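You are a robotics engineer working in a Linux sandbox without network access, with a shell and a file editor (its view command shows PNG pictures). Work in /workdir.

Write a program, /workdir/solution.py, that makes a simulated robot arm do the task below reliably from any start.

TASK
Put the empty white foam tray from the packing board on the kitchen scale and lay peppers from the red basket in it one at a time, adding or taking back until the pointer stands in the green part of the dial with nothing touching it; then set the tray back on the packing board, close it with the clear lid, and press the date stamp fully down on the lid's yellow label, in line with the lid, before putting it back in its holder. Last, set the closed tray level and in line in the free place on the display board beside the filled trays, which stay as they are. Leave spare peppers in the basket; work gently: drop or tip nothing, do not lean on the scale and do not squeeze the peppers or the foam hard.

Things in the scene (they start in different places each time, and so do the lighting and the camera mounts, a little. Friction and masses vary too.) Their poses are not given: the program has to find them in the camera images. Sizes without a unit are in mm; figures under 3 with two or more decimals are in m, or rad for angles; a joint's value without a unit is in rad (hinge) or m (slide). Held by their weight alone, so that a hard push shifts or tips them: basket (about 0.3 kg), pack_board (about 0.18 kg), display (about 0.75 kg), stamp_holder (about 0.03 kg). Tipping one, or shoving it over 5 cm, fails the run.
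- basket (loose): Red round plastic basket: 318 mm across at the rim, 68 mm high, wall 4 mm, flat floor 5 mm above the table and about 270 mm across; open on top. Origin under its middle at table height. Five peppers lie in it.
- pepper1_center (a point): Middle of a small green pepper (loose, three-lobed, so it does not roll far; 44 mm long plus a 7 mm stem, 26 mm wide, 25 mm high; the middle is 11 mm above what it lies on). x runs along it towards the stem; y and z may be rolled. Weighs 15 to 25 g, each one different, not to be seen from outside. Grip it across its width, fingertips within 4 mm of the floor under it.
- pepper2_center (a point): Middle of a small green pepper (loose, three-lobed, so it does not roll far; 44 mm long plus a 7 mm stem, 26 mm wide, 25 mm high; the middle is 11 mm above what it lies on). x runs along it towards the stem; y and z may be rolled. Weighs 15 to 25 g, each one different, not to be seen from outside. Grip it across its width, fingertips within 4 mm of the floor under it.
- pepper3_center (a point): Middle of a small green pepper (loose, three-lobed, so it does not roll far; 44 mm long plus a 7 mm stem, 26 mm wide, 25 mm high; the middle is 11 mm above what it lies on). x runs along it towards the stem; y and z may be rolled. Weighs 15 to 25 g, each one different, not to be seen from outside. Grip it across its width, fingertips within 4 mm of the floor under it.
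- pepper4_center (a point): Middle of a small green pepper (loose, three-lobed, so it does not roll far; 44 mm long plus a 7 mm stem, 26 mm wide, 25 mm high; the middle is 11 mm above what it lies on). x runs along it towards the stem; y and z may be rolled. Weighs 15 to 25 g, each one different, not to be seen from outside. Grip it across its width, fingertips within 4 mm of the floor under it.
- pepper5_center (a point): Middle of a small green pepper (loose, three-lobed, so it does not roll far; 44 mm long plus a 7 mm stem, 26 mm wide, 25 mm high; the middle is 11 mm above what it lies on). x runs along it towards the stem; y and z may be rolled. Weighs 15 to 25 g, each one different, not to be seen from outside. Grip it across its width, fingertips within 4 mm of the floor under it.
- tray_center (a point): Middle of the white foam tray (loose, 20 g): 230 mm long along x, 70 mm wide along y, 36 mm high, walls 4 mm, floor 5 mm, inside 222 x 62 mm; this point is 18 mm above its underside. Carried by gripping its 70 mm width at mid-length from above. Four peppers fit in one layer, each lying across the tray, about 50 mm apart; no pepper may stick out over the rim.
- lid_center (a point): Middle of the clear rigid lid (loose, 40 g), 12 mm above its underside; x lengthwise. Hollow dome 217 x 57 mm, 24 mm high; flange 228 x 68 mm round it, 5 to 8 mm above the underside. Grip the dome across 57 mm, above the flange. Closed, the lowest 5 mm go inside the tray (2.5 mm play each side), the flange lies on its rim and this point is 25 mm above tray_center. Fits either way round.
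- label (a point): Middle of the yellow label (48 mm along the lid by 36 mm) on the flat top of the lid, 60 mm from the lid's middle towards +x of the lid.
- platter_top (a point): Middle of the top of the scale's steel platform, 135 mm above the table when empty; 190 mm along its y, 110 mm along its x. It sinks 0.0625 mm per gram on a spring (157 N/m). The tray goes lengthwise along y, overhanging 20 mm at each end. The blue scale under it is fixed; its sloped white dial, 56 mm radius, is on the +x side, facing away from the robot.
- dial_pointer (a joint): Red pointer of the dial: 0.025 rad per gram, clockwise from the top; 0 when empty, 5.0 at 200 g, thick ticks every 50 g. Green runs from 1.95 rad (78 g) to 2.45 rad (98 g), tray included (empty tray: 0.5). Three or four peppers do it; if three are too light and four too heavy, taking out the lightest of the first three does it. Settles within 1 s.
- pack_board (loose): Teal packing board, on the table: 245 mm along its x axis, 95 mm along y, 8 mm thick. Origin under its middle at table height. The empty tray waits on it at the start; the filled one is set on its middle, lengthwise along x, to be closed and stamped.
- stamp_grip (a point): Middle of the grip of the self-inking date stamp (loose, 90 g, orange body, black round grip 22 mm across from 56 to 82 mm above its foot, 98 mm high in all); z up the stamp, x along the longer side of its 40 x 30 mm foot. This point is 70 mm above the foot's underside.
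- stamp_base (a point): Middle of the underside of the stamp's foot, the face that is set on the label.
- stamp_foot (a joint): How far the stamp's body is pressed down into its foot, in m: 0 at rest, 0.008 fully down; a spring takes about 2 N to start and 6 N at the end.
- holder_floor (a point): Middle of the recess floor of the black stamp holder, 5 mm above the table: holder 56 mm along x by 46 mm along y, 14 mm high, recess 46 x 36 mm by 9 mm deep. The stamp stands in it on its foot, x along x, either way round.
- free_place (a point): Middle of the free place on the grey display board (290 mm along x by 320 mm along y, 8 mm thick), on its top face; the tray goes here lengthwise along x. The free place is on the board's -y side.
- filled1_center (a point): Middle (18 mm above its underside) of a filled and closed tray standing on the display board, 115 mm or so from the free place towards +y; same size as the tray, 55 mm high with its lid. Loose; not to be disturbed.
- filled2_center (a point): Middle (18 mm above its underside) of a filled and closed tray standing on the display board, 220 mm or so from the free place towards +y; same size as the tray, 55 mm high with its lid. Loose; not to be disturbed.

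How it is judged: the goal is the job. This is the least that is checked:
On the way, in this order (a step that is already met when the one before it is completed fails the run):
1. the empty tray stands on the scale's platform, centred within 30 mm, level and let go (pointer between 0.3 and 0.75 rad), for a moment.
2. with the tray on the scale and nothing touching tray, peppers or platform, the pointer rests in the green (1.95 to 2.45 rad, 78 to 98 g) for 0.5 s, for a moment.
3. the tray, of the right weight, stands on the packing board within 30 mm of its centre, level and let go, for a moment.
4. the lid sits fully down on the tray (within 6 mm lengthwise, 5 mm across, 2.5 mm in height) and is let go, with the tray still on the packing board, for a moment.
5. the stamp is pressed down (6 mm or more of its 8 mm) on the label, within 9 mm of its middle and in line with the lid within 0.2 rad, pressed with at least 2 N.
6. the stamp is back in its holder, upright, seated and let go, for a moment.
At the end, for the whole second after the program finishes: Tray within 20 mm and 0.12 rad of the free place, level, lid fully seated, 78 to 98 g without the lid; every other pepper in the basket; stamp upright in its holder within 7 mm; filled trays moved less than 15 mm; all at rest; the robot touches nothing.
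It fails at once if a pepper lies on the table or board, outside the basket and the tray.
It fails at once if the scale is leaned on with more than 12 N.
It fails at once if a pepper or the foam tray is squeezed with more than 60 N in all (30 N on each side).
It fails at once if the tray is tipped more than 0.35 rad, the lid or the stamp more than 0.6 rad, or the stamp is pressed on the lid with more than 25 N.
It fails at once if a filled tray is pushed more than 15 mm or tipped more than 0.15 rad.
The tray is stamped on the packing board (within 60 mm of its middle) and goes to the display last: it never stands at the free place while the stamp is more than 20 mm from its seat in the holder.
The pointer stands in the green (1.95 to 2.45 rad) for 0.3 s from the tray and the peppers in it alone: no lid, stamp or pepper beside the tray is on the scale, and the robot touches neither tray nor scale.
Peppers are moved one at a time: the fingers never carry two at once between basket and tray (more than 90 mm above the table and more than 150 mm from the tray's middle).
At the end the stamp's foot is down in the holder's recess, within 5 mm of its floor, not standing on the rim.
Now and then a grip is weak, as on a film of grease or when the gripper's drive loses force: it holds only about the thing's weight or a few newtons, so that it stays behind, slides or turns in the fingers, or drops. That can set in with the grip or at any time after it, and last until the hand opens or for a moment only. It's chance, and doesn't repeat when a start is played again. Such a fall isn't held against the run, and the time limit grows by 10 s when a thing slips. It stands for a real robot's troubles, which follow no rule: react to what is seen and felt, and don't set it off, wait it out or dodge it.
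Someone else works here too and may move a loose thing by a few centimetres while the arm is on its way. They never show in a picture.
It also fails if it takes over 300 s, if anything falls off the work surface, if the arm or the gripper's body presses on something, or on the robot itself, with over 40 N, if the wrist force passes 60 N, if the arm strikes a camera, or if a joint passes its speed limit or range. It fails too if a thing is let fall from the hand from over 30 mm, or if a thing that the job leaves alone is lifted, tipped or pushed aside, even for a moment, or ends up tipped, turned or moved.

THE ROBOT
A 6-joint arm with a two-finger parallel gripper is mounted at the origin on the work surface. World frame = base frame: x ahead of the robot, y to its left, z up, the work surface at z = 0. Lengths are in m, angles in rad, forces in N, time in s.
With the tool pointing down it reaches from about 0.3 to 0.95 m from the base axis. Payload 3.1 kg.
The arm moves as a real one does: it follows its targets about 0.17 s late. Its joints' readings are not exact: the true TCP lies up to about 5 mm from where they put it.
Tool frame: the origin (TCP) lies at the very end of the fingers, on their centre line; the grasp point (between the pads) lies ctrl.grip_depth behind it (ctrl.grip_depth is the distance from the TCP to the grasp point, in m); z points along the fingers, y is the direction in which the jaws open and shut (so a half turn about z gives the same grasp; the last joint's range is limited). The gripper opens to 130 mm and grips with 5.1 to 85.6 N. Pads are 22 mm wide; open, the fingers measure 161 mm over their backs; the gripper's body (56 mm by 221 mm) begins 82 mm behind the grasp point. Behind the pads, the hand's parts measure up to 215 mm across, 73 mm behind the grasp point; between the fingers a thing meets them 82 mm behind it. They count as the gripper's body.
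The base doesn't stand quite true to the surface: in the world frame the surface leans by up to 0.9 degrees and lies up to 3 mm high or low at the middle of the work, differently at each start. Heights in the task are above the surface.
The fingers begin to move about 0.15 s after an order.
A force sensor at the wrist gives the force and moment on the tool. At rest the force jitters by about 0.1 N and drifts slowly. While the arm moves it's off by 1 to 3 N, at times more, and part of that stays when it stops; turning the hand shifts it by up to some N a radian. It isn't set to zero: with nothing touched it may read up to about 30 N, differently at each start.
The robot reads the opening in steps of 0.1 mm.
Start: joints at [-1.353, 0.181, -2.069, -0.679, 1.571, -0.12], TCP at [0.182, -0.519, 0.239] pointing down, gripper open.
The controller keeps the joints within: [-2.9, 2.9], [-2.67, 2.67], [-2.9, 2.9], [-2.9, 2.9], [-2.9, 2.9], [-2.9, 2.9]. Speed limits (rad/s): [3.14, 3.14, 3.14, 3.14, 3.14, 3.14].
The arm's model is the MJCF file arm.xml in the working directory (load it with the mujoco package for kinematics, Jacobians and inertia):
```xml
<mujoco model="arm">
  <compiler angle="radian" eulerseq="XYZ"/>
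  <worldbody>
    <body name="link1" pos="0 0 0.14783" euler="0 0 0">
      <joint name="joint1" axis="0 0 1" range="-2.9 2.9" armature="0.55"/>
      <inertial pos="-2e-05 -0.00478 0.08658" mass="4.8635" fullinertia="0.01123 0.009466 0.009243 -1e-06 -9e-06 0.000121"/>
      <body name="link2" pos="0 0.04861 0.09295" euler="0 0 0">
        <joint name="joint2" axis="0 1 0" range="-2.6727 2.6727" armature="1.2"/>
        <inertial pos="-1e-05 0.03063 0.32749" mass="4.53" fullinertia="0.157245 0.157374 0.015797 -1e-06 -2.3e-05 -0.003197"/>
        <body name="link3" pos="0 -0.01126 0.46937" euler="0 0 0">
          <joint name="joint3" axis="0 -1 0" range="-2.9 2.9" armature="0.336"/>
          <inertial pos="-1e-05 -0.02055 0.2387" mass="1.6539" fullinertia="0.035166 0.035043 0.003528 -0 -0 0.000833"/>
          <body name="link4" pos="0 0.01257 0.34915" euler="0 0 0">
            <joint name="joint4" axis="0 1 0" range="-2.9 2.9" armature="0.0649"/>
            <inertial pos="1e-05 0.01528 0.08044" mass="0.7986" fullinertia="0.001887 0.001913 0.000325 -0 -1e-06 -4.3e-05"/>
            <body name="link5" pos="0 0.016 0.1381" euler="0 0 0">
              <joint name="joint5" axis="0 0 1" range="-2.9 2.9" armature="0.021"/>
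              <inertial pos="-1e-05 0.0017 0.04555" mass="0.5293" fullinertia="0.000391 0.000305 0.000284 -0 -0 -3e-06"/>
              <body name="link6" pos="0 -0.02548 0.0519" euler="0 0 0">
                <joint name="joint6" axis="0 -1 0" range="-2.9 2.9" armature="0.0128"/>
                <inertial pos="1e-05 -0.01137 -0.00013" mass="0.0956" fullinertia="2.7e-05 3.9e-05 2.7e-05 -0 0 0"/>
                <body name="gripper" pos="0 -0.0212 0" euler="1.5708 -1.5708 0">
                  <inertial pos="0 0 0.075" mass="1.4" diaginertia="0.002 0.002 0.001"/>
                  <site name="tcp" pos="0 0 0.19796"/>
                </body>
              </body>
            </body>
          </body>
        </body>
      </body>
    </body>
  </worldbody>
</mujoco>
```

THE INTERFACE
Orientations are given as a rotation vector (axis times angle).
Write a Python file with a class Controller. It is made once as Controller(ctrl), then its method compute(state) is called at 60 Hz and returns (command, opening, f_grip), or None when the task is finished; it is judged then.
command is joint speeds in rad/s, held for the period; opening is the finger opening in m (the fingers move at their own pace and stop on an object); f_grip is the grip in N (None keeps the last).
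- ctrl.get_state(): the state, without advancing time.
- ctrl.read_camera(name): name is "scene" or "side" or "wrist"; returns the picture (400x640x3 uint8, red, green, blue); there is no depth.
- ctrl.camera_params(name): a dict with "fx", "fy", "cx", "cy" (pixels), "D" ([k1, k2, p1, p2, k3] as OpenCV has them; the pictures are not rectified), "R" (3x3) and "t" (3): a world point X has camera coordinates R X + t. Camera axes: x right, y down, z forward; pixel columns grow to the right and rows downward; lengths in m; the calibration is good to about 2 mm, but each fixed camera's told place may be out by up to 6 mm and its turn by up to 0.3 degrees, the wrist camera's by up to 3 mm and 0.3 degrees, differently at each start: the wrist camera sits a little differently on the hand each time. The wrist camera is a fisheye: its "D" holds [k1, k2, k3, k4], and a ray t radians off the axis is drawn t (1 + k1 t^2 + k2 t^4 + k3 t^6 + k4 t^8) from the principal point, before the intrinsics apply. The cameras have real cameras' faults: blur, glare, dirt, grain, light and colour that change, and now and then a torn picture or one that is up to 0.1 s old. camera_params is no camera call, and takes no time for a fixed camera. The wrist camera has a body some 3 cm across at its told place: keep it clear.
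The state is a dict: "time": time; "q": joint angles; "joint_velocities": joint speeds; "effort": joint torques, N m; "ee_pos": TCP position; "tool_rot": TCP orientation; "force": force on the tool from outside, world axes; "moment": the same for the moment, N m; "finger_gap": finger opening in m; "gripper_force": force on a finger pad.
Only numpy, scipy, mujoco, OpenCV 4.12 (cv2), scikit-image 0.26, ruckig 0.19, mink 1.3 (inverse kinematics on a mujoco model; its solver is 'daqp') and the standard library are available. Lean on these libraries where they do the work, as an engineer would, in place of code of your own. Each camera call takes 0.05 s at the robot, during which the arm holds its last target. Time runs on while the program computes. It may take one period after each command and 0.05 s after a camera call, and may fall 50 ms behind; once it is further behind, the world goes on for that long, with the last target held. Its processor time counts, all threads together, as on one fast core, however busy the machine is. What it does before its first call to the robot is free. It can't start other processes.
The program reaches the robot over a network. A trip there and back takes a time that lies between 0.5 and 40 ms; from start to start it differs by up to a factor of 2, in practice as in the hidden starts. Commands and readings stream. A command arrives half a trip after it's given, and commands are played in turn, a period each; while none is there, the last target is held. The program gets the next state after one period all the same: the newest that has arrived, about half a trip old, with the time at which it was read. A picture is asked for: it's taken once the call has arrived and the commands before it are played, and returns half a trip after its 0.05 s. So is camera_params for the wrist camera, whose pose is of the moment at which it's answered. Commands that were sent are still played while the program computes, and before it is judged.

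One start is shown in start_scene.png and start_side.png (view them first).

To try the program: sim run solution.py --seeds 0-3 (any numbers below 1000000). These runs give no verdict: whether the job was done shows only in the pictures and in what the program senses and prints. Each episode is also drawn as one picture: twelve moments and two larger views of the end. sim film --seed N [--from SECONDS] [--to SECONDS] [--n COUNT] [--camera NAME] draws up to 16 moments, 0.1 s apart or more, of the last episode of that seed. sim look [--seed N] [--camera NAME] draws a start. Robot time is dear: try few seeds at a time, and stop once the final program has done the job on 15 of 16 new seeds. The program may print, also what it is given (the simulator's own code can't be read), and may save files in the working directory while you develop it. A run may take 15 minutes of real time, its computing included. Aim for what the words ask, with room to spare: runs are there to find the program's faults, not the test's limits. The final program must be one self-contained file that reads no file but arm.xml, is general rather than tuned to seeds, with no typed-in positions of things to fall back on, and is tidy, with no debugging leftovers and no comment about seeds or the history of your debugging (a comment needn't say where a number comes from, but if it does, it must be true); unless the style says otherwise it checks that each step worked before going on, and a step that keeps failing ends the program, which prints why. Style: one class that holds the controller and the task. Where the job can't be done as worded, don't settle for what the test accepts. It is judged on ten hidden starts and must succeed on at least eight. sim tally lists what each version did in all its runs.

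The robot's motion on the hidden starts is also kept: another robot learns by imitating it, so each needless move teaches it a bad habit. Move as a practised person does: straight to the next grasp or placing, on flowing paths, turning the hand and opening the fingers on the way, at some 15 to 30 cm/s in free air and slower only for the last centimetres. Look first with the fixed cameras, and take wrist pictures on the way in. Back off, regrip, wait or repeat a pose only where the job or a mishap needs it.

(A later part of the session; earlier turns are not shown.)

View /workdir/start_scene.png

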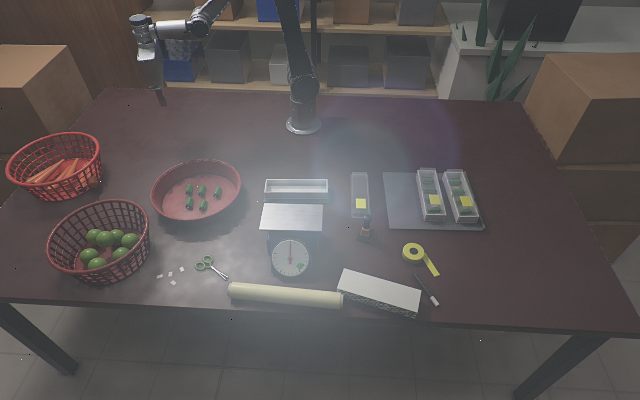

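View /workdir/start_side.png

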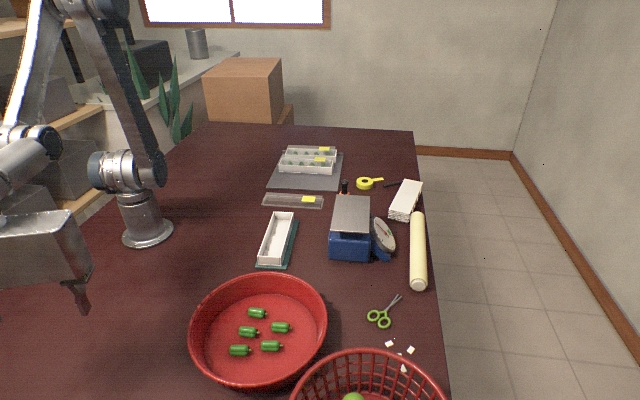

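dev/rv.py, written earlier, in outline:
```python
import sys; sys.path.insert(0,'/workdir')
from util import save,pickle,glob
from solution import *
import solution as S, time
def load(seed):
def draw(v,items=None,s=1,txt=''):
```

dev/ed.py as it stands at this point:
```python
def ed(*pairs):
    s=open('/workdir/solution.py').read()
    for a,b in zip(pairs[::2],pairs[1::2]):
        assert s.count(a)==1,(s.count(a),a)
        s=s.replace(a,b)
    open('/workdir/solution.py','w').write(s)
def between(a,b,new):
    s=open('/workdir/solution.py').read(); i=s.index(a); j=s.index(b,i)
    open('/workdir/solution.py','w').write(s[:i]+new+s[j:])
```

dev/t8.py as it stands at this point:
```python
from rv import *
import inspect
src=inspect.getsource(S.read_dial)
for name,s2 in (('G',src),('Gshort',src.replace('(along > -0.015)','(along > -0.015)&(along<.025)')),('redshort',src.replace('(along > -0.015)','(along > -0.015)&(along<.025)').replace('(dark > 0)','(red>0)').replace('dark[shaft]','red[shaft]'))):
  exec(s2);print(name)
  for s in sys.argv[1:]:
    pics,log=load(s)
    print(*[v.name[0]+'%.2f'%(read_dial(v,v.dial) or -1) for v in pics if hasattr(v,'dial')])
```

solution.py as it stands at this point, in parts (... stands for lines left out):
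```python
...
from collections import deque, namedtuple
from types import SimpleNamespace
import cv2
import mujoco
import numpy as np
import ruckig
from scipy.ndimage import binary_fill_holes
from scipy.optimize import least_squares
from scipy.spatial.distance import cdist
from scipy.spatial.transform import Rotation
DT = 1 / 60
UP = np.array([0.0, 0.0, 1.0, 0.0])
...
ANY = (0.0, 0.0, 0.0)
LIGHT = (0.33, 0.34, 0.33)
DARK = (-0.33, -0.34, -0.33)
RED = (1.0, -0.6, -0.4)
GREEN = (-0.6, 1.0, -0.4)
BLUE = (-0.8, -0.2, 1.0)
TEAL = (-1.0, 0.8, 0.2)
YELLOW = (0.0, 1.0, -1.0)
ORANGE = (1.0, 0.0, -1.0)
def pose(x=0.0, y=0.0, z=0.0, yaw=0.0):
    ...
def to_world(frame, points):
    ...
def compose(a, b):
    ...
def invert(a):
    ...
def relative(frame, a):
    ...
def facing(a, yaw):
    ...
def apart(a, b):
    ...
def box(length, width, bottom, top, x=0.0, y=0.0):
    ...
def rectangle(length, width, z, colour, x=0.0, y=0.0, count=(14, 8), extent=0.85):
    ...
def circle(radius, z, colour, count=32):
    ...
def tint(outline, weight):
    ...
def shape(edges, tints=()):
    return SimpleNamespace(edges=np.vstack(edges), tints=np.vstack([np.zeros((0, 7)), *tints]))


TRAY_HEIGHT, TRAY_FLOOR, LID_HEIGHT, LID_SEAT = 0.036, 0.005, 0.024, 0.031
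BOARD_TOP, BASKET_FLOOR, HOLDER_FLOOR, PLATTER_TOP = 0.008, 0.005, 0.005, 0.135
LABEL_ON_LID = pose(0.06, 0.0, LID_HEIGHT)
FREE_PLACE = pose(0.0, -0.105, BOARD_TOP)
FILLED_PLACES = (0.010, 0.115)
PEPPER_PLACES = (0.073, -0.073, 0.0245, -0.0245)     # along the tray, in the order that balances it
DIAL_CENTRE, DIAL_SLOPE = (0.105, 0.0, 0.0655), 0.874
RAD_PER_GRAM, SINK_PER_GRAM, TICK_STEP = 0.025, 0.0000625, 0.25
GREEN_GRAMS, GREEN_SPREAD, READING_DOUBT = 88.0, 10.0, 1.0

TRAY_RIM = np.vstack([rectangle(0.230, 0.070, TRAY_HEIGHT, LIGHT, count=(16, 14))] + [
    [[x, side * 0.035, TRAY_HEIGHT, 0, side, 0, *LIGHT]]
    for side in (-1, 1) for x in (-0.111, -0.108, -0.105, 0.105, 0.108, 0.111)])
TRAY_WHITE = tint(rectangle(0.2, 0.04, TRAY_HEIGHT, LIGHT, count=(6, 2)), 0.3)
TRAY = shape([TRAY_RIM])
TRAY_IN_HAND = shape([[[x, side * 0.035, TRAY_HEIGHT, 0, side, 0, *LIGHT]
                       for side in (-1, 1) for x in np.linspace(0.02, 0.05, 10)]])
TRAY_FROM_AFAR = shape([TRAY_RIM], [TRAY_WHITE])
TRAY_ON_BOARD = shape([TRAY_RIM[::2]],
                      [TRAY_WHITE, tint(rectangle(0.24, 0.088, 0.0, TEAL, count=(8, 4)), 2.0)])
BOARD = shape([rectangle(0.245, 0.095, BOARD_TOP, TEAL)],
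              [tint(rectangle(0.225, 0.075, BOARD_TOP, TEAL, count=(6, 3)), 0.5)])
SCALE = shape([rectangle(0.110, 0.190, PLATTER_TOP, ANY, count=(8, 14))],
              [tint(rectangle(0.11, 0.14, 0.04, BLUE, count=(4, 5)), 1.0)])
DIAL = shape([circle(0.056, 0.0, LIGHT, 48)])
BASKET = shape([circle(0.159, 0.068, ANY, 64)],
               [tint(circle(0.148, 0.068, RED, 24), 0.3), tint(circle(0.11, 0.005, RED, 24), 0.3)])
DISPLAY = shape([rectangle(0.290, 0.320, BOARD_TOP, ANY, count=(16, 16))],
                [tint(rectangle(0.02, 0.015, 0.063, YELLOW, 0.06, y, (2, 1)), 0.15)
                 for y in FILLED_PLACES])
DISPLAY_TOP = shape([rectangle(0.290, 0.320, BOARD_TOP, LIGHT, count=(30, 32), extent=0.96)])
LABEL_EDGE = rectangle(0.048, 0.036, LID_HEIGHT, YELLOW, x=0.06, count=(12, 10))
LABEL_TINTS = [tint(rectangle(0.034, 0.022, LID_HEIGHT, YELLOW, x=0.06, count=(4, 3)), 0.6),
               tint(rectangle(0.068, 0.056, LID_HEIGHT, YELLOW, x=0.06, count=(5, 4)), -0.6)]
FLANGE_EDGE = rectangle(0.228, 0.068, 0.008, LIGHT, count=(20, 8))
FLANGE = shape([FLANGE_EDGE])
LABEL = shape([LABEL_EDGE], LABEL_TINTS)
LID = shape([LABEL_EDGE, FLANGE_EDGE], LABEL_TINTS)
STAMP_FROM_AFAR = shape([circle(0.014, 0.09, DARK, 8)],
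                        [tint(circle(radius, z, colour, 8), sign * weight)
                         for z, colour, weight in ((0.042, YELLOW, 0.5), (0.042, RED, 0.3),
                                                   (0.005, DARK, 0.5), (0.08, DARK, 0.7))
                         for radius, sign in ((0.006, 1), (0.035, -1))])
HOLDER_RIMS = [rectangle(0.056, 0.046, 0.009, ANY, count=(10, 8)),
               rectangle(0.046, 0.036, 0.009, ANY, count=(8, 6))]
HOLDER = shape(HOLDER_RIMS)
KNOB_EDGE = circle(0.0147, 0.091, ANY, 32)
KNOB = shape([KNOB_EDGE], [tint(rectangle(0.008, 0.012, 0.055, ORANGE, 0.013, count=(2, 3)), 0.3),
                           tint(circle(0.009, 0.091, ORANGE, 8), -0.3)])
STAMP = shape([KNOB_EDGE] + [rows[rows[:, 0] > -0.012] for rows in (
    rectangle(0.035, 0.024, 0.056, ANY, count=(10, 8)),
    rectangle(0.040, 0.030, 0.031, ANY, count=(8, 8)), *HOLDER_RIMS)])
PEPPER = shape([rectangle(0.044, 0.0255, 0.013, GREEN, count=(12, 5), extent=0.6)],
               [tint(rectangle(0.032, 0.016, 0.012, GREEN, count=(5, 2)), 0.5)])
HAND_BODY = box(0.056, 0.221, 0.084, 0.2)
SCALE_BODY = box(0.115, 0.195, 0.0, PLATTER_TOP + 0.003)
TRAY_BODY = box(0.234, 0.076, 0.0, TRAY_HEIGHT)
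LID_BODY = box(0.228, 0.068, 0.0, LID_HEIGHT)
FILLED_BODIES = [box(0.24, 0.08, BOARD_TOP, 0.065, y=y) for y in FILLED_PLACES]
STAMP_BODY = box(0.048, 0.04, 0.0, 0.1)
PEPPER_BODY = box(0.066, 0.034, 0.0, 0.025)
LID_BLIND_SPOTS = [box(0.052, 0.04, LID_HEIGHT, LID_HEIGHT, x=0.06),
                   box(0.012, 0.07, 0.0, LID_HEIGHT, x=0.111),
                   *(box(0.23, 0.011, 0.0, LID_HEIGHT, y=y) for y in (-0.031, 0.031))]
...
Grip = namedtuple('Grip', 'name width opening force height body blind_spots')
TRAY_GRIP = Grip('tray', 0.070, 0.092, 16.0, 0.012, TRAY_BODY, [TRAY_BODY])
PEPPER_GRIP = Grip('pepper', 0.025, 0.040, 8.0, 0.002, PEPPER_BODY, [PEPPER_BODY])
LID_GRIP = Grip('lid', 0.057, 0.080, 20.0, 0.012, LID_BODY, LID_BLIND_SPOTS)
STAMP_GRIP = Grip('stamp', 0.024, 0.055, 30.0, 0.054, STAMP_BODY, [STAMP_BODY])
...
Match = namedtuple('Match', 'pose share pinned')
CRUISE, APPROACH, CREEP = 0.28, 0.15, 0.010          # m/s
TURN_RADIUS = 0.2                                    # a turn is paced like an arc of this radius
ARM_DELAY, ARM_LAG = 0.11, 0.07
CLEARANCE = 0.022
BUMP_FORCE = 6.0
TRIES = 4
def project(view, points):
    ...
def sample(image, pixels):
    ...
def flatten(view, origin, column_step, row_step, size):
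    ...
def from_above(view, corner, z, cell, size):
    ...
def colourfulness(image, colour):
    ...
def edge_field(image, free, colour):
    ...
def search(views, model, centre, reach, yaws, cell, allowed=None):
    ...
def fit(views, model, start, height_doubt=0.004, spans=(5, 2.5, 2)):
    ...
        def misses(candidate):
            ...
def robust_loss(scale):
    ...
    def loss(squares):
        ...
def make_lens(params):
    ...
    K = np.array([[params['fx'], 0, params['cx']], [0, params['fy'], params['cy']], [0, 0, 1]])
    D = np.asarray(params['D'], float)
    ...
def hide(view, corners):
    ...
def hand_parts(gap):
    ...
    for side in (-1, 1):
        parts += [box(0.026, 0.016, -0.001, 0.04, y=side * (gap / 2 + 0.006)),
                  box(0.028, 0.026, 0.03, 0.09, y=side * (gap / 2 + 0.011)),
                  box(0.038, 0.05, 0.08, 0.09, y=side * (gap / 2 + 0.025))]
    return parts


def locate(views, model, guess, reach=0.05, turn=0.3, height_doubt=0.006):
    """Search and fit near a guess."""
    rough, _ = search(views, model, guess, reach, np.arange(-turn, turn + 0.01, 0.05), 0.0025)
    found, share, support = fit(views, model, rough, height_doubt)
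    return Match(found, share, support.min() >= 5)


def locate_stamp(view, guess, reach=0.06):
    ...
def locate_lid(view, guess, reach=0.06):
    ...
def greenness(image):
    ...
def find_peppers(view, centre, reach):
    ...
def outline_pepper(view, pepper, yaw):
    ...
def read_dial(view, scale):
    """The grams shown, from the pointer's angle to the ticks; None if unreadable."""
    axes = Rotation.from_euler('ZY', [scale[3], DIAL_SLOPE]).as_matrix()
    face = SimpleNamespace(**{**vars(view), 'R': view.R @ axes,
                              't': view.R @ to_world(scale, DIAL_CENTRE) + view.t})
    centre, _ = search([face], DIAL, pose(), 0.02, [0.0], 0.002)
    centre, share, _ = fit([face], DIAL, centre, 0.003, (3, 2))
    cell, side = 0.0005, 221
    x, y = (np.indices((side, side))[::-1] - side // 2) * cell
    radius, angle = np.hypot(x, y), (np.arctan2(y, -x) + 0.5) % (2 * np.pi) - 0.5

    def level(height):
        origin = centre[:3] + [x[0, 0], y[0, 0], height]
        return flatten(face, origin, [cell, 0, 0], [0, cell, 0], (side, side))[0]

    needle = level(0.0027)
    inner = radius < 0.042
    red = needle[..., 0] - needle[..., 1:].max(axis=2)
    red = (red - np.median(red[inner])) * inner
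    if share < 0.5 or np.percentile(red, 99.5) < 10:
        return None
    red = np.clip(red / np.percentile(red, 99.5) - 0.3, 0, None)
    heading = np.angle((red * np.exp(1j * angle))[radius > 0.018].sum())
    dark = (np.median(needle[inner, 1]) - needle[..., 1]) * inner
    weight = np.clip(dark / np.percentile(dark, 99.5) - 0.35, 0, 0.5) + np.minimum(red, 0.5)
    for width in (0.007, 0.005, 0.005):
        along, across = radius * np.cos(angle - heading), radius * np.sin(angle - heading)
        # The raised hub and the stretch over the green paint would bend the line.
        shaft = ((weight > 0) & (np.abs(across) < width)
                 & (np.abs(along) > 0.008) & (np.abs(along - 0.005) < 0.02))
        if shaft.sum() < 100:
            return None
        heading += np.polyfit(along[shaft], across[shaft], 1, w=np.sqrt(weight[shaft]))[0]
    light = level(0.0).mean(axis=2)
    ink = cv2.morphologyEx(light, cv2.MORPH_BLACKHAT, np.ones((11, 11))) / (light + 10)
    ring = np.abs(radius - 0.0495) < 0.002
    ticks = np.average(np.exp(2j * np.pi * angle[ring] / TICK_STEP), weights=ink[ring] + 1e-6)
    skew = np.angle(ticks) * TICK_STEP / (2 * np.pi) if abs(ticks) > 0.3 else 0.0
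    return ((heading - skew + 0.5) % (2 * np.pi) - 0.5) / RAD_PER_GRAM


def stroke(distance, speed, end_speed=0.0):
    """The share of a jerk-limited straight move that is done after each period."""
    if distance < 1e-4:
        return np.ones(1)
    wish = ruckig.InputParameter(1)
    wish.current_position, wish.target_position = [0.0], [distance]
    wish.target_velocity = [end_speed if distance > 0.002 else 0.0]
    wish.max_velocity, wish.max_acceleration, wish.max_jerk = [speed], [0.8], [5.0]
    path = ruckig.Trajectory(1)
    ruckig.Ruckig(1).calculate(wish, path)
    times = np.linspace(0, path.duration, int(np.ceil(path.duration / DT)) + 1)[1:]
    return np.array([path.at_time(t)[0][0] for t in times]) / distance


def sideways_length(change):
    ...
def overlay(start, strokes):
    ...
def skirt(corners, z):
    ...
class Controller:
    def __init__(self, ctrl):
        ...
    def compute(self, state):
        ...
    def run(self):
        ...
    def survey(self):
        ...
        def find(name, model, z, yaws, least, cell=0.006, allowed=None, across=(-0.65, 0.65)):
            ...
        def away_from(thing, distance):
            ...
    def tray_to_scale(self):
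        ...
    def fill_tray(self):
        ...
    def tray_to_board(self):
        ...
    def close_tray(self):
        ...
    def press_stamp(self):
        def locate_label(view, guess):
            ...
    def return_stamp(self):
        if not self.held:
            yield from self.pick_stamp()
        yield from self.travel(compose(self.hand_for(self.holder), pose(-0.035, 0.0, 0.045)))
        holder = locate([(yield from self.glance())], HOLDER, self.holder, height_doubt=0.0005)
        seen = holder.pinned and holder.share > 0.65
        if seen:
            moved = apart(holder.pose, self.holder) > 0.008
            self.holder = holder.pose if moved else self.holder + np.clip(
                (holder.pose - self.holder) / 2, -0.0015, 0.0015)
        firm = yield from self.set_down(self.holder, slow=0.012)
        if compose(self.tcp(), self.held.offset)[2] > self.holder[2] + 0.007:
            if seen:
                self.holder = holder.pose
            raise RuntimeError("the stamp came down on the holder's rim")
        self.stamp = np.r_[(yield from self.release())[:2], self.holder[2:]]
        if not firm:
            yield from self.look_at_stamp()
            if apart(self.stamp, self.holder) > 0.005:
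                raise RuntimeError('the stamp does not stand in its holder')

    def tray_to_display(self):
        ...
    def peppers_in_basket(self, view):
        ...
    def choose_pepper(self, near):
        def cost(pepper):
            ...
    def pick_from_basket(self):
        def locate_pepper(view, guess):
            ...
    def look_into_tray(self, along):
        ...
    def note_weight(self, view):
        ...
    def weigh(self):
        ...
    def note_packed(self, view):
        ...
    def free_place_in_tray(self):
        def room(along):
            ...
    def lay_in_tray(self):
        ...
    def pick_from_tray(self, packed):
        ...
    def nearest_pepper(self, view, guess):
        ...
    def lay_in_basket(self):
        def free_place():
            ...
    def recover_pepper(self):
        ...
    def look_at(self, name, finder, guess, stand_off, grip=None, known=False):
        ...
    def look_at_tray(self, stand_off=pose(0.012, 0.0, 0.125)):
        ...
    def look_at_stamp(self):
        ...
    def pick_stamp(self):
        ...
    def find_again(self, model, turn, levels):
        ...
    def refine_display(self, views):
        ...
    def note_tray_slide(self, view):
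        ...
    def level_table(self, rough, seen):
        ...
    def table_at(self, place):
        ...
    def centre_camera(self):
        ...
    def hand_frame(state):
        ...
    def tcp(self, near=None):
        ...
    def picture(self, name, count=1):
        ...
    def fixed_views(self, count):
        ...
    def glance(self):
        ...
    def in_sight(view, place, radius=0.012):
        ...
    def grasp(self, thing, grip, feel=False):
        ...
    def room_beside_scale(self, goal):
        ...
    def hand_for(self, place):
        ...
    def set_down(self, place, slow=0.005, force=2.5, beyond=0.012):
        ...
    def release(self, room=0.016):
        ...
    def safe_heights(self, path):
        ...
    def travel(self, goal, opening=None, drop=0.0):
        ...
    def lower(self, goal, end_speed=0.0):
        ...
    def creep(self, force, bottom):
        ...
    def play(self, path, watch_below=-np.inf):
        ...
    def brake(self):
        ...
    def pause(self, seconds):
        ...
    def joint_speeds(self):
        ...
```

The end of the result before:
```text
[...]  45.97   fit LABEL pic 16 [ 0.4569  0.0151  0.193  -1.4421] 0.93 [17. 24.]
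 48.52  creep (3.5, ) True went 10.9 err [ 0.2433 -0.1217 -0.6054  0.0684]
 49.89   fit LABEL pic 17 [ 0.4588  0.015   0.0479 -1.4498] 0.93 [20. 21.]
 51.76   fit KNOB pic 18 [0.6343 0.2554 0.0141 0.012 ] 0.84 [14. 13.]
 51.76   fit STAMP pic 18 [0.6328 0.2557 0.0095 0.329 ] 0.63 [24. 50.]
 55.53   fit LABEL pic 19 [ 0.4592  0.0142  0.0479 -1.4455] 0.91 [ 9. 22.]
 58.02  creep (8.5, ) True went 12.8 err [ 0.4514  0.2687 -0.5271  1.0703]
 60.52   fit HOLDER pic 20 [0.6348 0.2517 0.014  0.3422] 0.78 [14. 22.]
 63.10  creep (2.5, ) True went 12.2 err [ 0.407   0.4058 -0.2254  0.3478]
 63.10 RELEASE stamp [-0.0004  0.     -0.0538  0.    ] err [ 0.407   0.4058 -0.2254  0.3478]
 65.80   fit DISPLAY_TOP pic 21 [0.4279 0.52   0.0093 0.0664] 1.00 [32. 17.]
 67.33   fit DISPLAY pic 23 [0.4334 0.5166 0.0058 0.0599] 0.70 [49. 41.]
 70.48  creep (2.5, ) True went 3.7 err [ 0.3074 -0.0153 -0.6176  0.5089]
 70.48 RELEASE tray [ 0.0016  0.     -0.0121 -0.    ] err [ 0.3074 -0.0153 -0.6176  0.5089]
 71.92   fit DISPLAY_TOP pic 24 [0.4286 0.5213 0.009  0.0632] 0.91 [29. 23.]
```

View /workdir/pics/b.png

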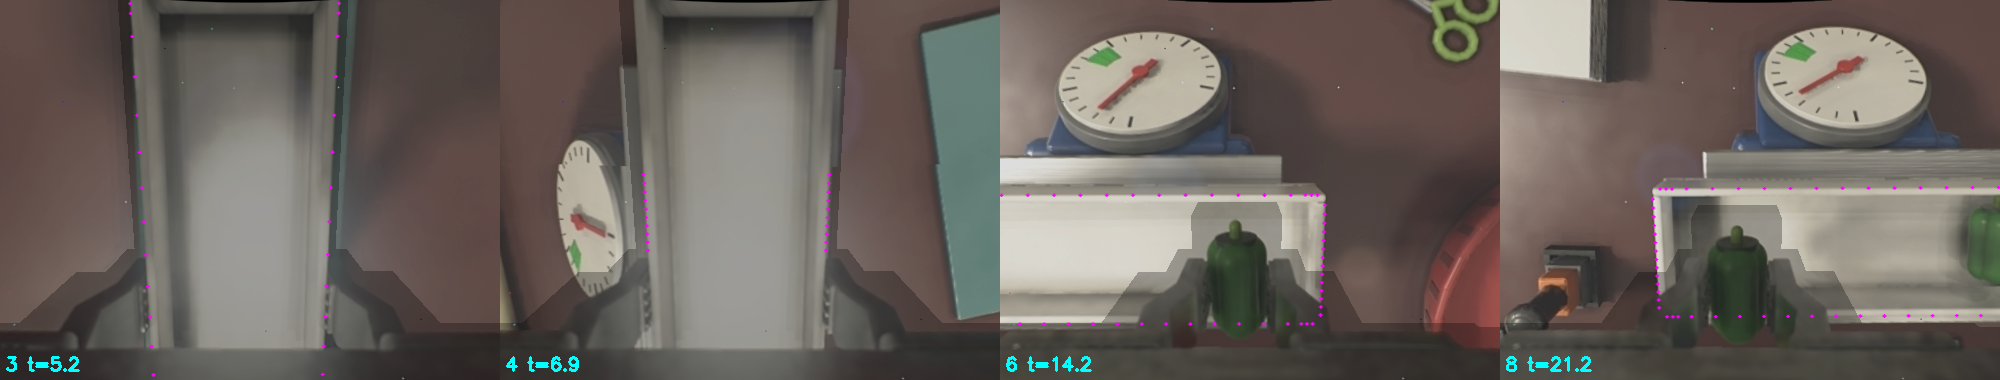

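```bash
cd /workdir/dev; grep "fit DIAL" ../data/e5.txt | head -4; for s in 3 5 6; do grep -A26 "GRASP lid" ../data/e$s.txt | grep -vE "search|LABEL pic.*0\.1[89]"| cut -c1-130; echo; done; python - <<'E'
from rv import *
ims=[]
for s,idx in((5,(6,14,21,23)),(3,(4,6,26,28)),(6,(17,18,19,20))):
    pics,log=load(s)
    for i in idx:
        im=draw(pics[i],s=2)[0:700,250:750] if i>15 else cv2.resize(draw(pics[i]),(500,700)); ims.append(im)
sheet(ims,4)
E
```

View /workdir/pics/a.png

View /workdir/pics/film_23_3.png

```text
 14.04   fit DIAL pic 6 [0.0026 0.0068 0.0009 0.0056] 0.46 [13.  9.]
 14.04   fit DIAL pic 7 [ 0.0005  0.0005  0.001  -0.0021] 1.00 [24. 24.]
 21.13   fit DIAL pic 9 [ 0.0033  0.0066  0.0012 -0.0039] 0.56 [15. 12.]
 28.48   fit DIAL pic 11 [0.0034 0.0067 0.0005 0.001 ] 0.46 [13.  9.]
 57.83 GRASP lid [0.4371 0.2879 0.0011 0.0848]
 59.26  held [-0.0003  0.     -0.0126  0.    ] gap 0.0568 F 20.0 err [ 0.4278 -1.5353  0.6123 -2.3891] z 0.0011
 61.34   fit TRAY pic 24 [ 0.4564  0.0386  0.0055 -1.53  ] 1.00 [14. 24.]
 63.57  creep (3.5, np.float64(0.037156411097577405)) True went 7.4 err [ 0.4957 -0.4828 -0.4295 -0.2301]
 63.57 RELEASE lid [-0.0003  0.0006 -0.0126  0.    ] err [ 0.4957 -0.4828 -0.4295 -0.2301]
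 63.87  at [ 0.4563  0.0383  0.0385 -1.5296]
 64.92   fit TRAY pic 25 [ 0.4563  0.038   0.0062 -1.5302] 1.00 [14. 32.]
 64.92   fit LABEL pic 25 [ 0.4572  0.0385  0.0375 -1.5322] 1.00 [20. 24.]
 66.81   fit KNOB pic 26 [0.6187 0.2803 0.0061 0.0198] 0.91 [15. 14.]
 66.81   fit STAMP pic 26 [ 0.6217  0.2804  0.0088 -0.4556] 0.69 [34. 48.]
 66.81 GRASP stamp [ 0.6187  0.2803  0.0061 -0.4556]
 68.53  held [ 0.0002 -0.     -0.0537  0.    ] gap 0.0220 F 28.8 err [ 0.086   0.6586 -0.3254 -0.9451] z 0.0061
 70.51   fit LABEL pic 27 [ 0.4575  0.0385  0.0376 -1.5301] 1.00 [10. 24.]
 73.25  creep (8.5, np.float64(0.09927051697716803)) True went 15.3 err [ 0.215  -0.546  -0.5721  0.8546]
 75.70   fit HOLDER pic 28 [ 0.6166  0.2757  0.0062 -0.3533] 0.35 [ 4. 13.]
 78.23  creep (2.5, np.float64(0.04781567016750993)) True went 11.9 err [ 0.1594  0.3809 -0.4774  0.5914]

 39.98 GRASP lid [ 0.4477  0.2551  0.0032 -0.056 ]
 41.37  held [-0.0004 -0.     -0.0118 -0.    ] gap 0.0569 F 20.0 err [ 0.4249  0.8461 -0.1535  0.7033] z 0.0032
 43.42   fit TRAY pic 19 [ 0.4481  0.0149  0.0049 -1.6283] 1.00 [14. 24.]
 45.59  creep (3.5, np.float64(0.03578193173713018)) True went 6.8 err [ 0.3953 -0.2077 -0.5026  3.971 ]
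 45.59 RELEASE lid [-0.0004  0.0001 -0.0118 -0.    ] err [ 0.3953 -0.2077 -0.5026  3.971 ]
 45.89  at [ 0.4479  0.0147  0.0386 -1.625 ]
 46.94   fit TRAY pic 20 [ 0.4481  0.0148  0.005  -1.6277] 1.00 [14. 32.]
 46.94   fit LABEL pic 20 [ 0.4487  0.0149  0.0364 -1.6289] 0.93 [17. 24.]
 48.90   fit KNOB pic 21 [0.6208 0.28   0.0082 0.0048] 0.88 [14. 14.]
 48.90   fit STAMP pic 21 [0.6209 0.2803 0.0074 0.0407] 0.52 [23. 38.]
 48.90 GRASP stamp [0.6208 0.28   0.0082 0.0407]
 50.24  held [-0.0004 -0.     -0.0538 -0.    ] gap 0.0219 F 27.7 err [ 0.384   0.1577 -0.2281  0.65  ] z 0.0082
 52.36   fit LABEL pic 22 [ 0.4482  0.015   0.0364 -1.6201] 0.88 [10. 20.]
 54.83  creep (8.5, np.float64(0.09817873639262352)) True went 12.6 err [ 0.2231 -0.9113 -0.5199 -0.6024]
 57.33   fit HOLDER pic 23 [0.6205 0.2765 0.008  0.0033] 0.56 [13. 14.]
 59.88  creep (2.5, np.float64(0.0499404013346406)) True went 12.1 err [ 0.1812  0.3702 -0.4811  0.4369]

 42.52 GRASP lid [0.4519 0.2364 0.0091 0.0873]
 43.93  held [-0.0008 -0.     -0.0119 -0.    ] gap 0.0568 F 20.0 err [ 0.7899  0.395  -0.1206  0.3526] z 0.0091
 45.97   fit TRAY pic 16 [ 0.4579  0.0149  0.0175 -1.4471] 1.00 [14. 23.]
 48.52  creep (3.5, np.float64(0.0483693516169294)) True went 10.9 err [ 0.2433 -0.1217 -0.6054  0.0684]
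 48.52 RELEASE lid [-0.0006  0.0002 -0.0119 -0.    ] err [ 0.2433 -0.1217 -0.6054  0.0684]
 48.83  at [ 0.4578  0.0148  0.0472 -1.4473]
 49.89   fit TRAY pic 17 [ 0.4579  0.0147  0.0168 -1.4485] 1.00 [14. 32.]
 49.89   fit LABEL pic 17 [ 0.4588  0.015   0.0479 -1.4498] 0.93 [20. 21.]
 51.76   fit KNOB pic 18 [0.6343 0.2554 0.0141 0.012 ] 0.84 [14. 13.]
 51.76   fit STAMP pic 18 [0.6328 0.2557 0.0095 0.329 ] 0.63 [24. 50.]
 51.76 GRASP stamp [0.6343 0.2554 0.0141 0.329 ]
 53.30  held [-0.0004  0.     -0.0538  0.    ] gap 0.0243 F 28.5 err [ 0.5112 -0.2126 -0.1751 -1.1643] z 0.0141
 55.53   fit LABEL pic 19 [ 0.4592  0.0142  0.0479 -1.4455] 0.91 [ 9. 22.]
 58.02  creep (8.5, np.float64(0.10968316101820026)) True went 12.8 err [ 0.4514  0.2687 -0.5271  1.0703]
 60.52   fit HOLDER pic 20 [0.6348 0.2517 0.014  0.3422] 0.78 [14. 22.]
 63.10  creep (2.5, np.float64(0.05584734396065322)) True went 12.2 err [ 0.407   0.4058 -0.2254  0.3478]
```

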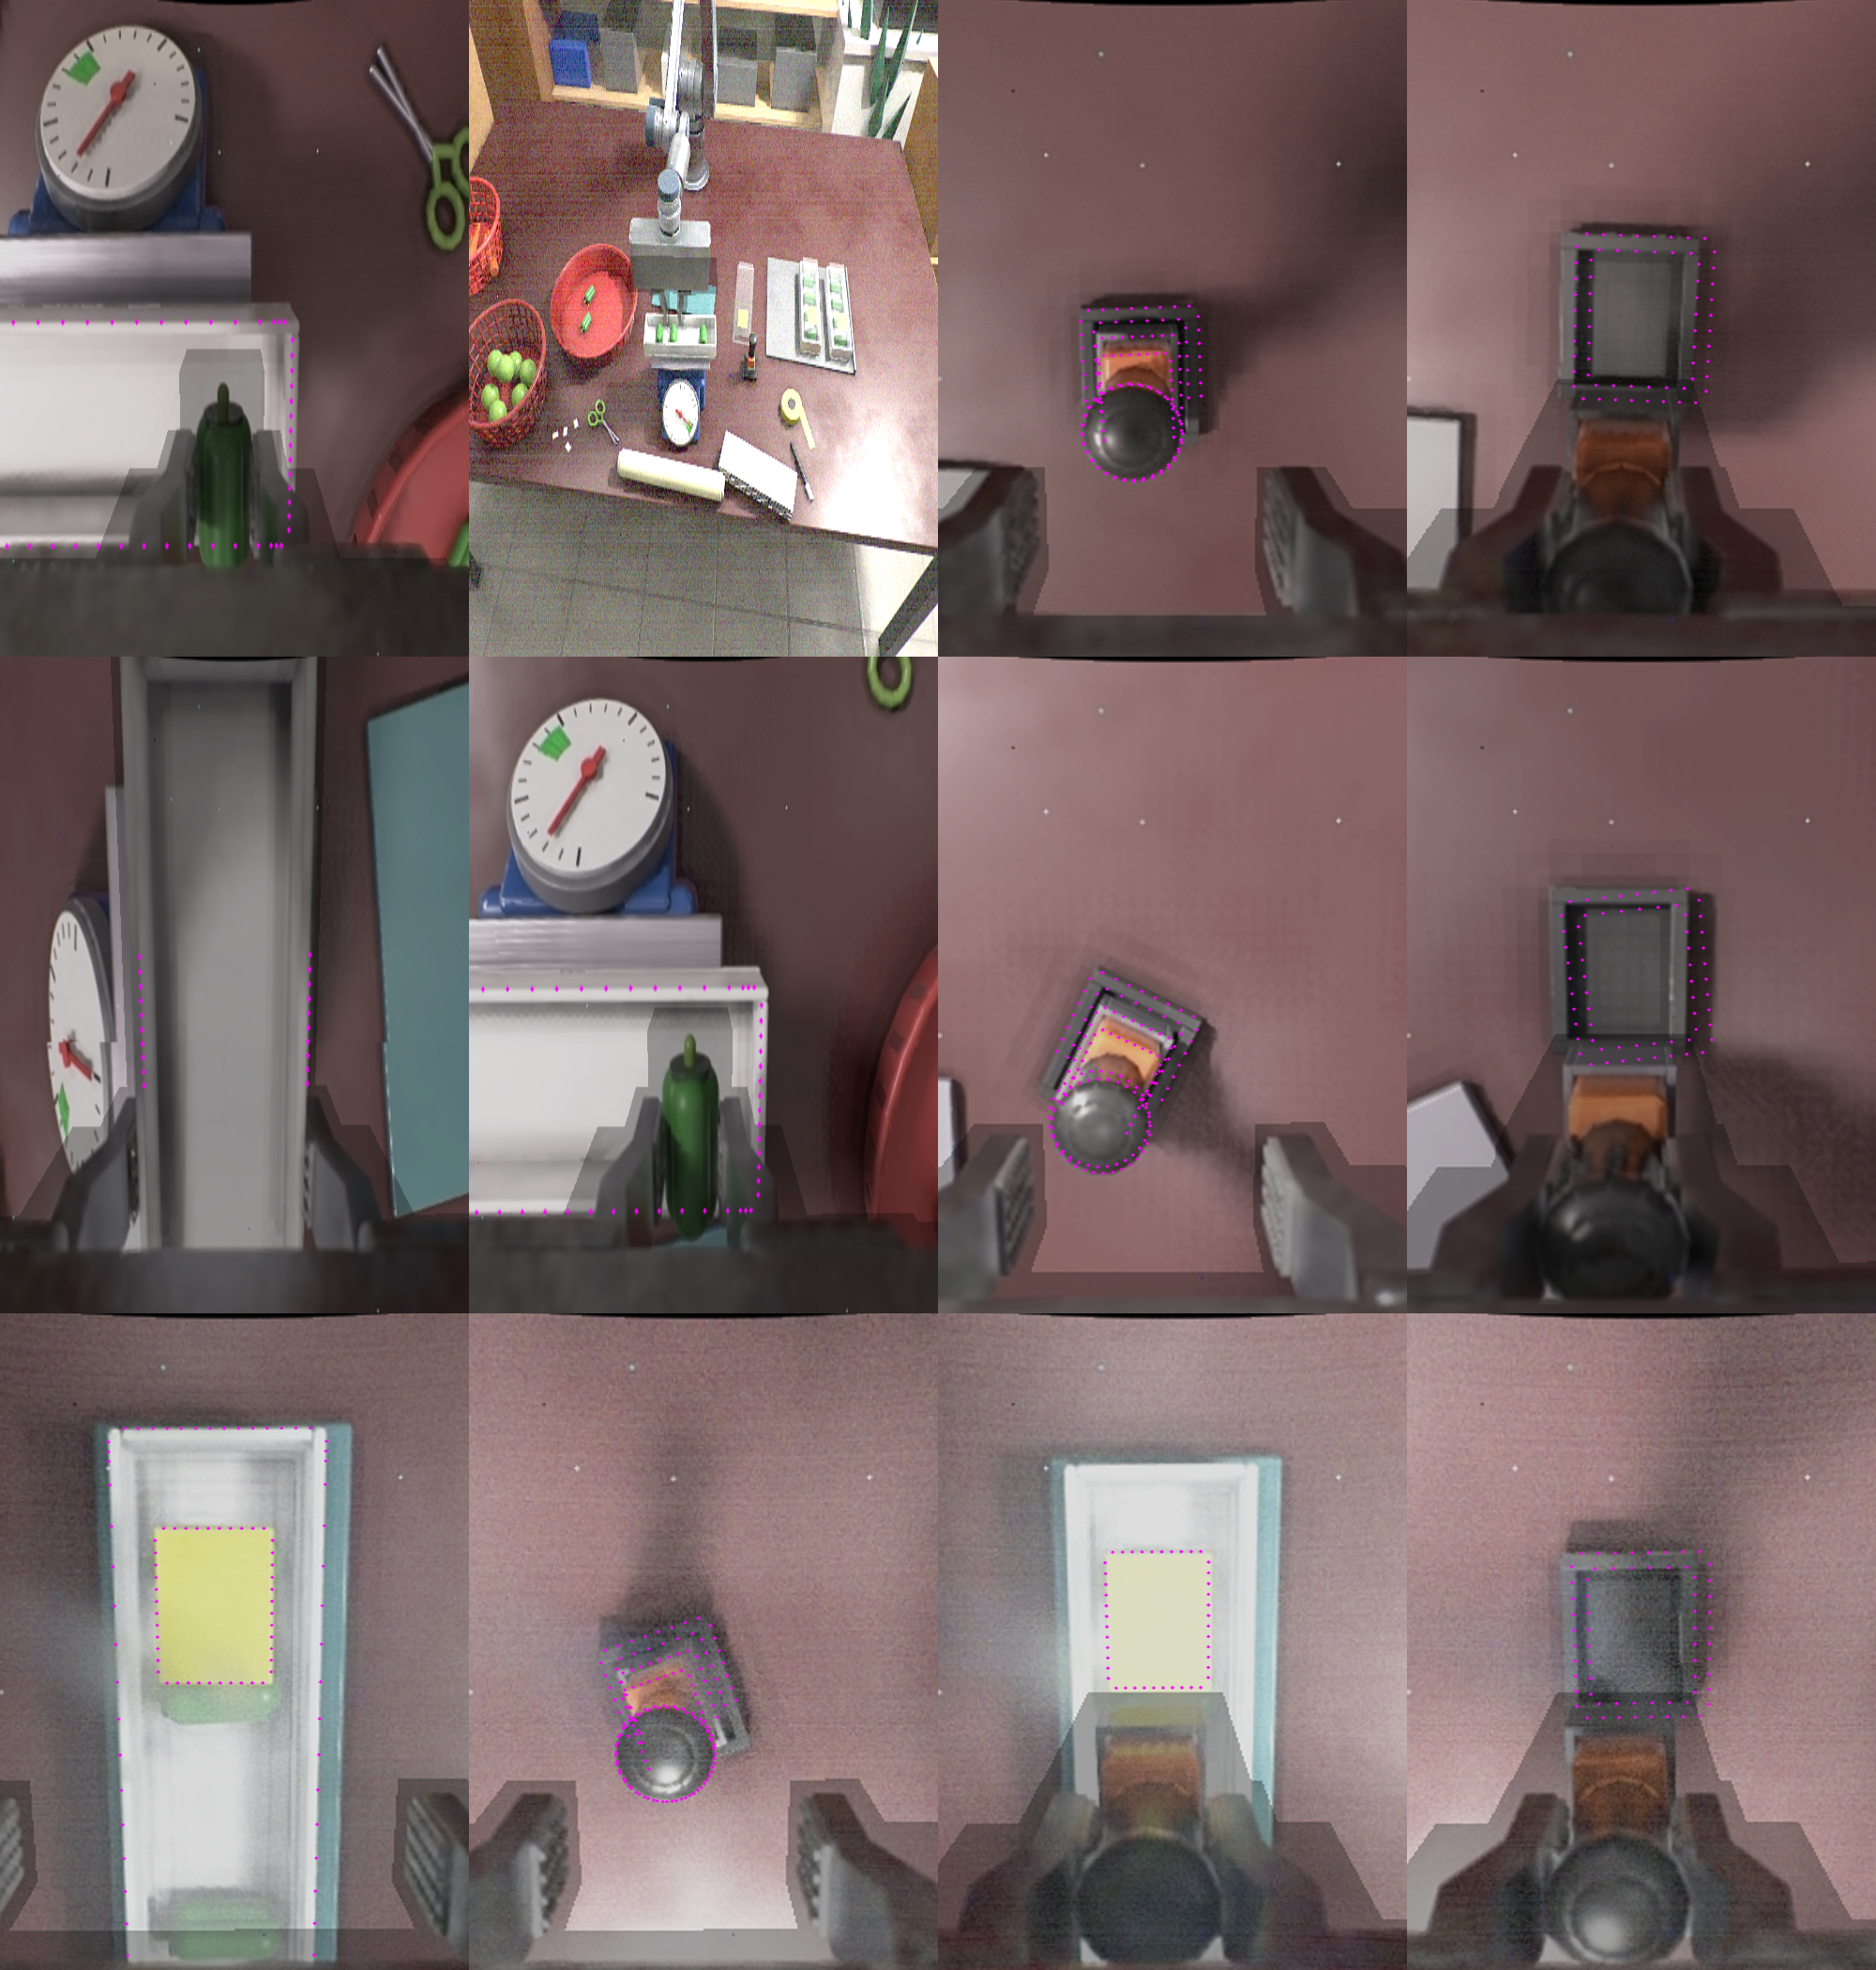

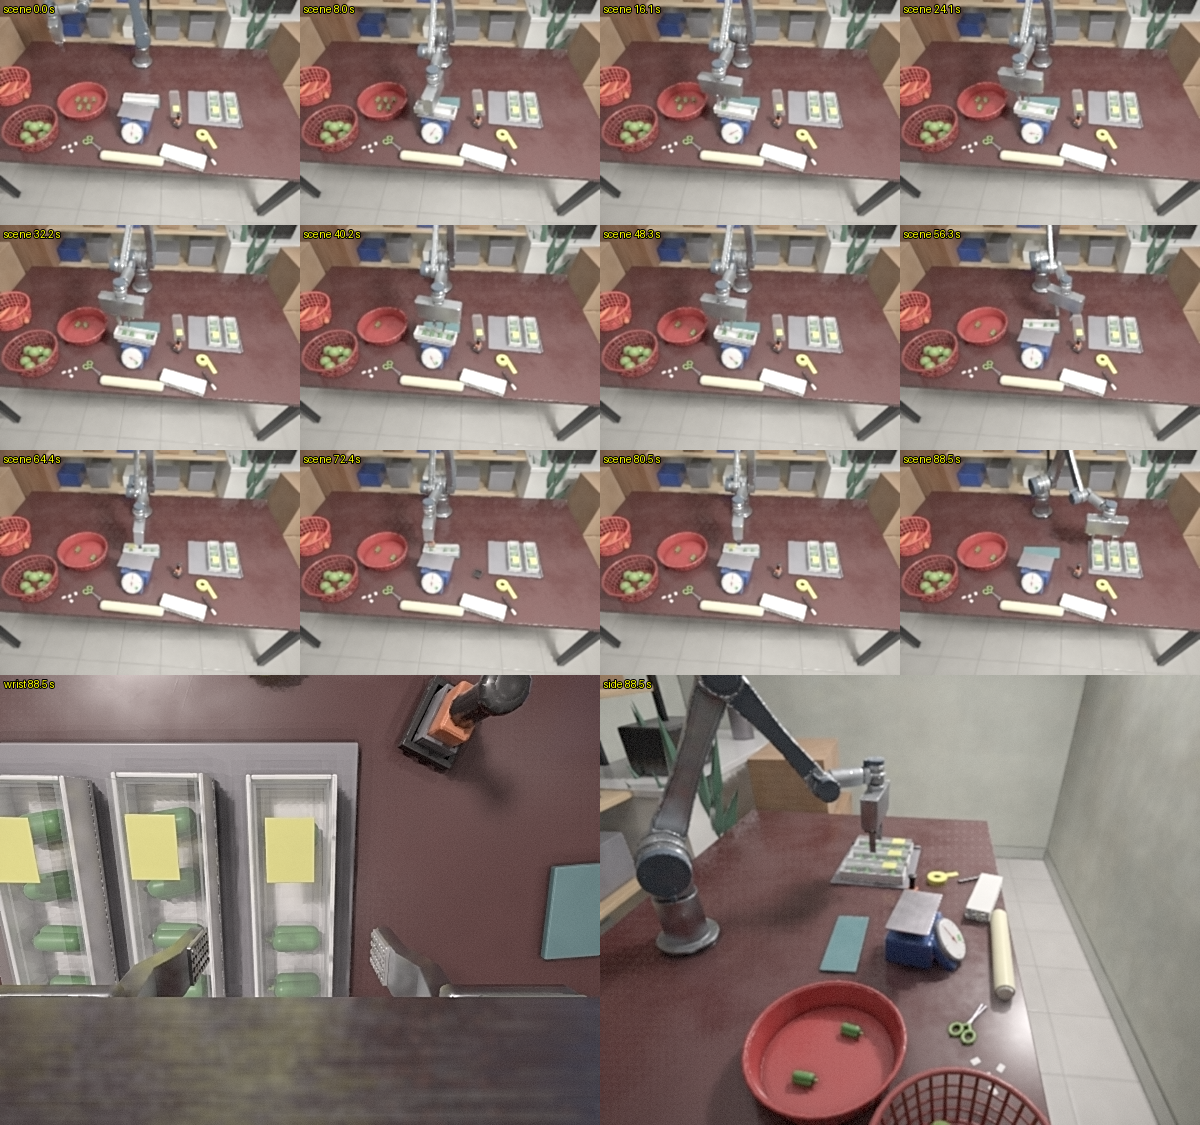

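```bash
cd /workdir/dev; python - <<'E'
from ed import *
between("    light = level(0.0).mean(axis=2)","def stroke",'''    return ((heading - dial_distortion(face, centre, heading) + 0.5) % (2 * np.pi) - 0.5) / RAD_PER_GRAM


def dial_distortion(face, centre, heading):
    """By how much a direction on the dial appears turned, judging by where its ticks appear."""
    ticks, offsets = np.arange(21) * TICK_STEP, np.linspace(-0.11, 0.11, 45)
    angles = np.add.outer(ticks, offsets)
    spokes = np.stack([-np.cos(angles), np.sin(angles), np.zeros_like(angles)], axis=-1)
    light = np.mean([sample(face.image, project(face, centre[:3] + radius * spokes))[..., 1]
                     for radius in np.linspace(0.048, 0.051, 5)], axis=0)
    ink = np.median(light, axis=1, keepdims=True) - light
    contrast = ink.max(axis=1)
    ink = np.clip(ink - contrast[:, None] / 2, 1e-6, None)
    errors, trust = ink @ offsets / ink.sum(axis=1), np.clip(contrast / 20, 0, 1)
    # A turn, a squeeze and a shift; the shift moves the ticks but turns no line.
    terms = np.c_[np.ones(21), np.sin(2 * ticks), np.cos(2 * ticks), np.sin(ticks), np.cos(ticks)]
    amounts = least_squares(lambda k: np.r_[(terms @ k - errors) * trust, 0.3 * k], np.zeros(5),
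                            loss='soft_l1', f_scale=0.006).x
    return amounts[:3] @ [1, np.sin(2 * heading), np.cos(2 * heading)]


''')
ed("fit([face], DIAL, centre, 0.003, (3, 2))","fit([face], DIAL, centre, 0.01, (4, 4))","if share < 0.5 or np.percentile","if share < 0.3 or np.percentile",
"""        if seen:
            moved = apart(holder.pose, self.holder) > 0.008
            self.holder = holder.pose if moved else self.holder + np.clip(
                (holder.pose - self.holder) / 2, -0.0015, 0.0015)
""","""        if seen and apart(holder.pose, self.holder) > 0.009:
            self.holder = holder.pose
""",
"HOLDER = shape(HOLDER_RIMS)","HOLDER = shape([HOLDER_RIMS[0], rectangle(0.046, 0.036, 0.009, DARK, count=(10, 8))],\n               [tint(rectangle(0.051, 0.041, 0.009, RED, count=(6, 4)), -0.5)])",
"height_doubt=0.006):","height_doubt=0.006, cell=0.0025):","0.05), 0.0025)","0.05), cell)",
"HOLDER, self.holder, height_doubt=0.0005)","HOLDER, self.holder, height_doubt=0.0005, cell=0.00125)",
"fit(views, model, rough, height_doubt)","fit(views, model, rough, height_doubt, (2000 * cell, 2.5, 2))")
E
cat > t8.py <<'E'
from rv import *
import inspect
np.set_printoptions(precision=4,suppress=True)
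src=inspect.getsource(S.read_dial)
D={s:load(s)[0] for s in sys.argv[1:]}
for name,s2 in (('both',src),('red',src.replace('np.clip(dark / np.percentile(dark, 99.5) - 0.35, 0, 0.5) + ',''))):
  exec(s2);print(name)
  for s,pics in D.items():
    print(*[v.name[0]+'%.2f'%(read_dial(v,v.dial) or -1) for v in pics if hasattr(v,'dial')])
for s,pics in D.items():
  for v in pics:
    for f in v.fits:
      if f[0]=='KNOB':k=f[1].copy()
      if f[0]=='STAMP':k[3]=f[1][3]
      if f[0]=='HOLDER': m=locate([v],HOLDER,k,height_doubt=.0005,cell=.00125);print(s,relative(k,m.pose),m[1:])
E
python t8.py 0 1 2 3 4 5 6
```

```text
both
w20.06 s20.02 w37.96 s38.03 w62.32 s61.55 w84.33 s83.81 w84.19 s84.39
w19.74 w36.99 w60.75 w78.46 w78.29 w78.40 w100.81 w100.87 w83.03 w82.86
w19.30 w35.15 w54.65 w70.95 w70.72 w70.88 w94.37 w94.42
w19.17 w36.86 w60.69 w77.41 w77.50 w77.36 w101.84 w101.87 w85.23 w85.15
w19.74 w35.93 w55.28 w78.18 w78.15 w78.07 w96.45 w96.37
w19.25 s19.49 w40.05 w64.95 s63.37 w86.59 s85.46 w85.34 s85.31
w19.69 w42.76 w62.31 w86.39 w86.45
red
w20.00 s19.99 w37.93 s38.25 w62.31 s62.19 w84.35 s83.90 w84.17 s84.69
w19.90 w37.15 w61.04 w78.23 w78.16 w78.23 w100.64 w100.69 w82.90 w82.72
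w20.05 w35.18 w54.80 w70.81 w70.61 w70.91 w94.33 w94.33
w19.80 w36.96 w60.69 w77.22 w77.21 w77.23 w101.88 w101.93 w85.04 w85.11
w19.89 w36.02 w55.76 w78.03 w78.01 w78.01 w96.33 w96.51
w17.96 s19.30 w38.83 w64.05 s62.49 w86.43 s84.90 w85.08 s84.94
w19.84 w42.93 w62.17 w86.36 w86.45
2 [-0.      0.0024 -0.      0.0211] (np.float64(0.9433962264150944), np.True_)
3 [ 0.0022  0.0017 -0.     -0.009 ] (np.float64(0.9444444444444444), np.True_)
4 [ 0.0001  0.     -0.0002  0.0007] (np.float64(0.9019607843137255), np.True_)
5 [-0.0001  0.0016 -0.0001 -0.0388] (np.float64(0.9811320754716981), np.True_)
6 [-0.0008  0.0005 -0.0001  0.0059] (np.float64(0.7647058823529411), np.True_)
```

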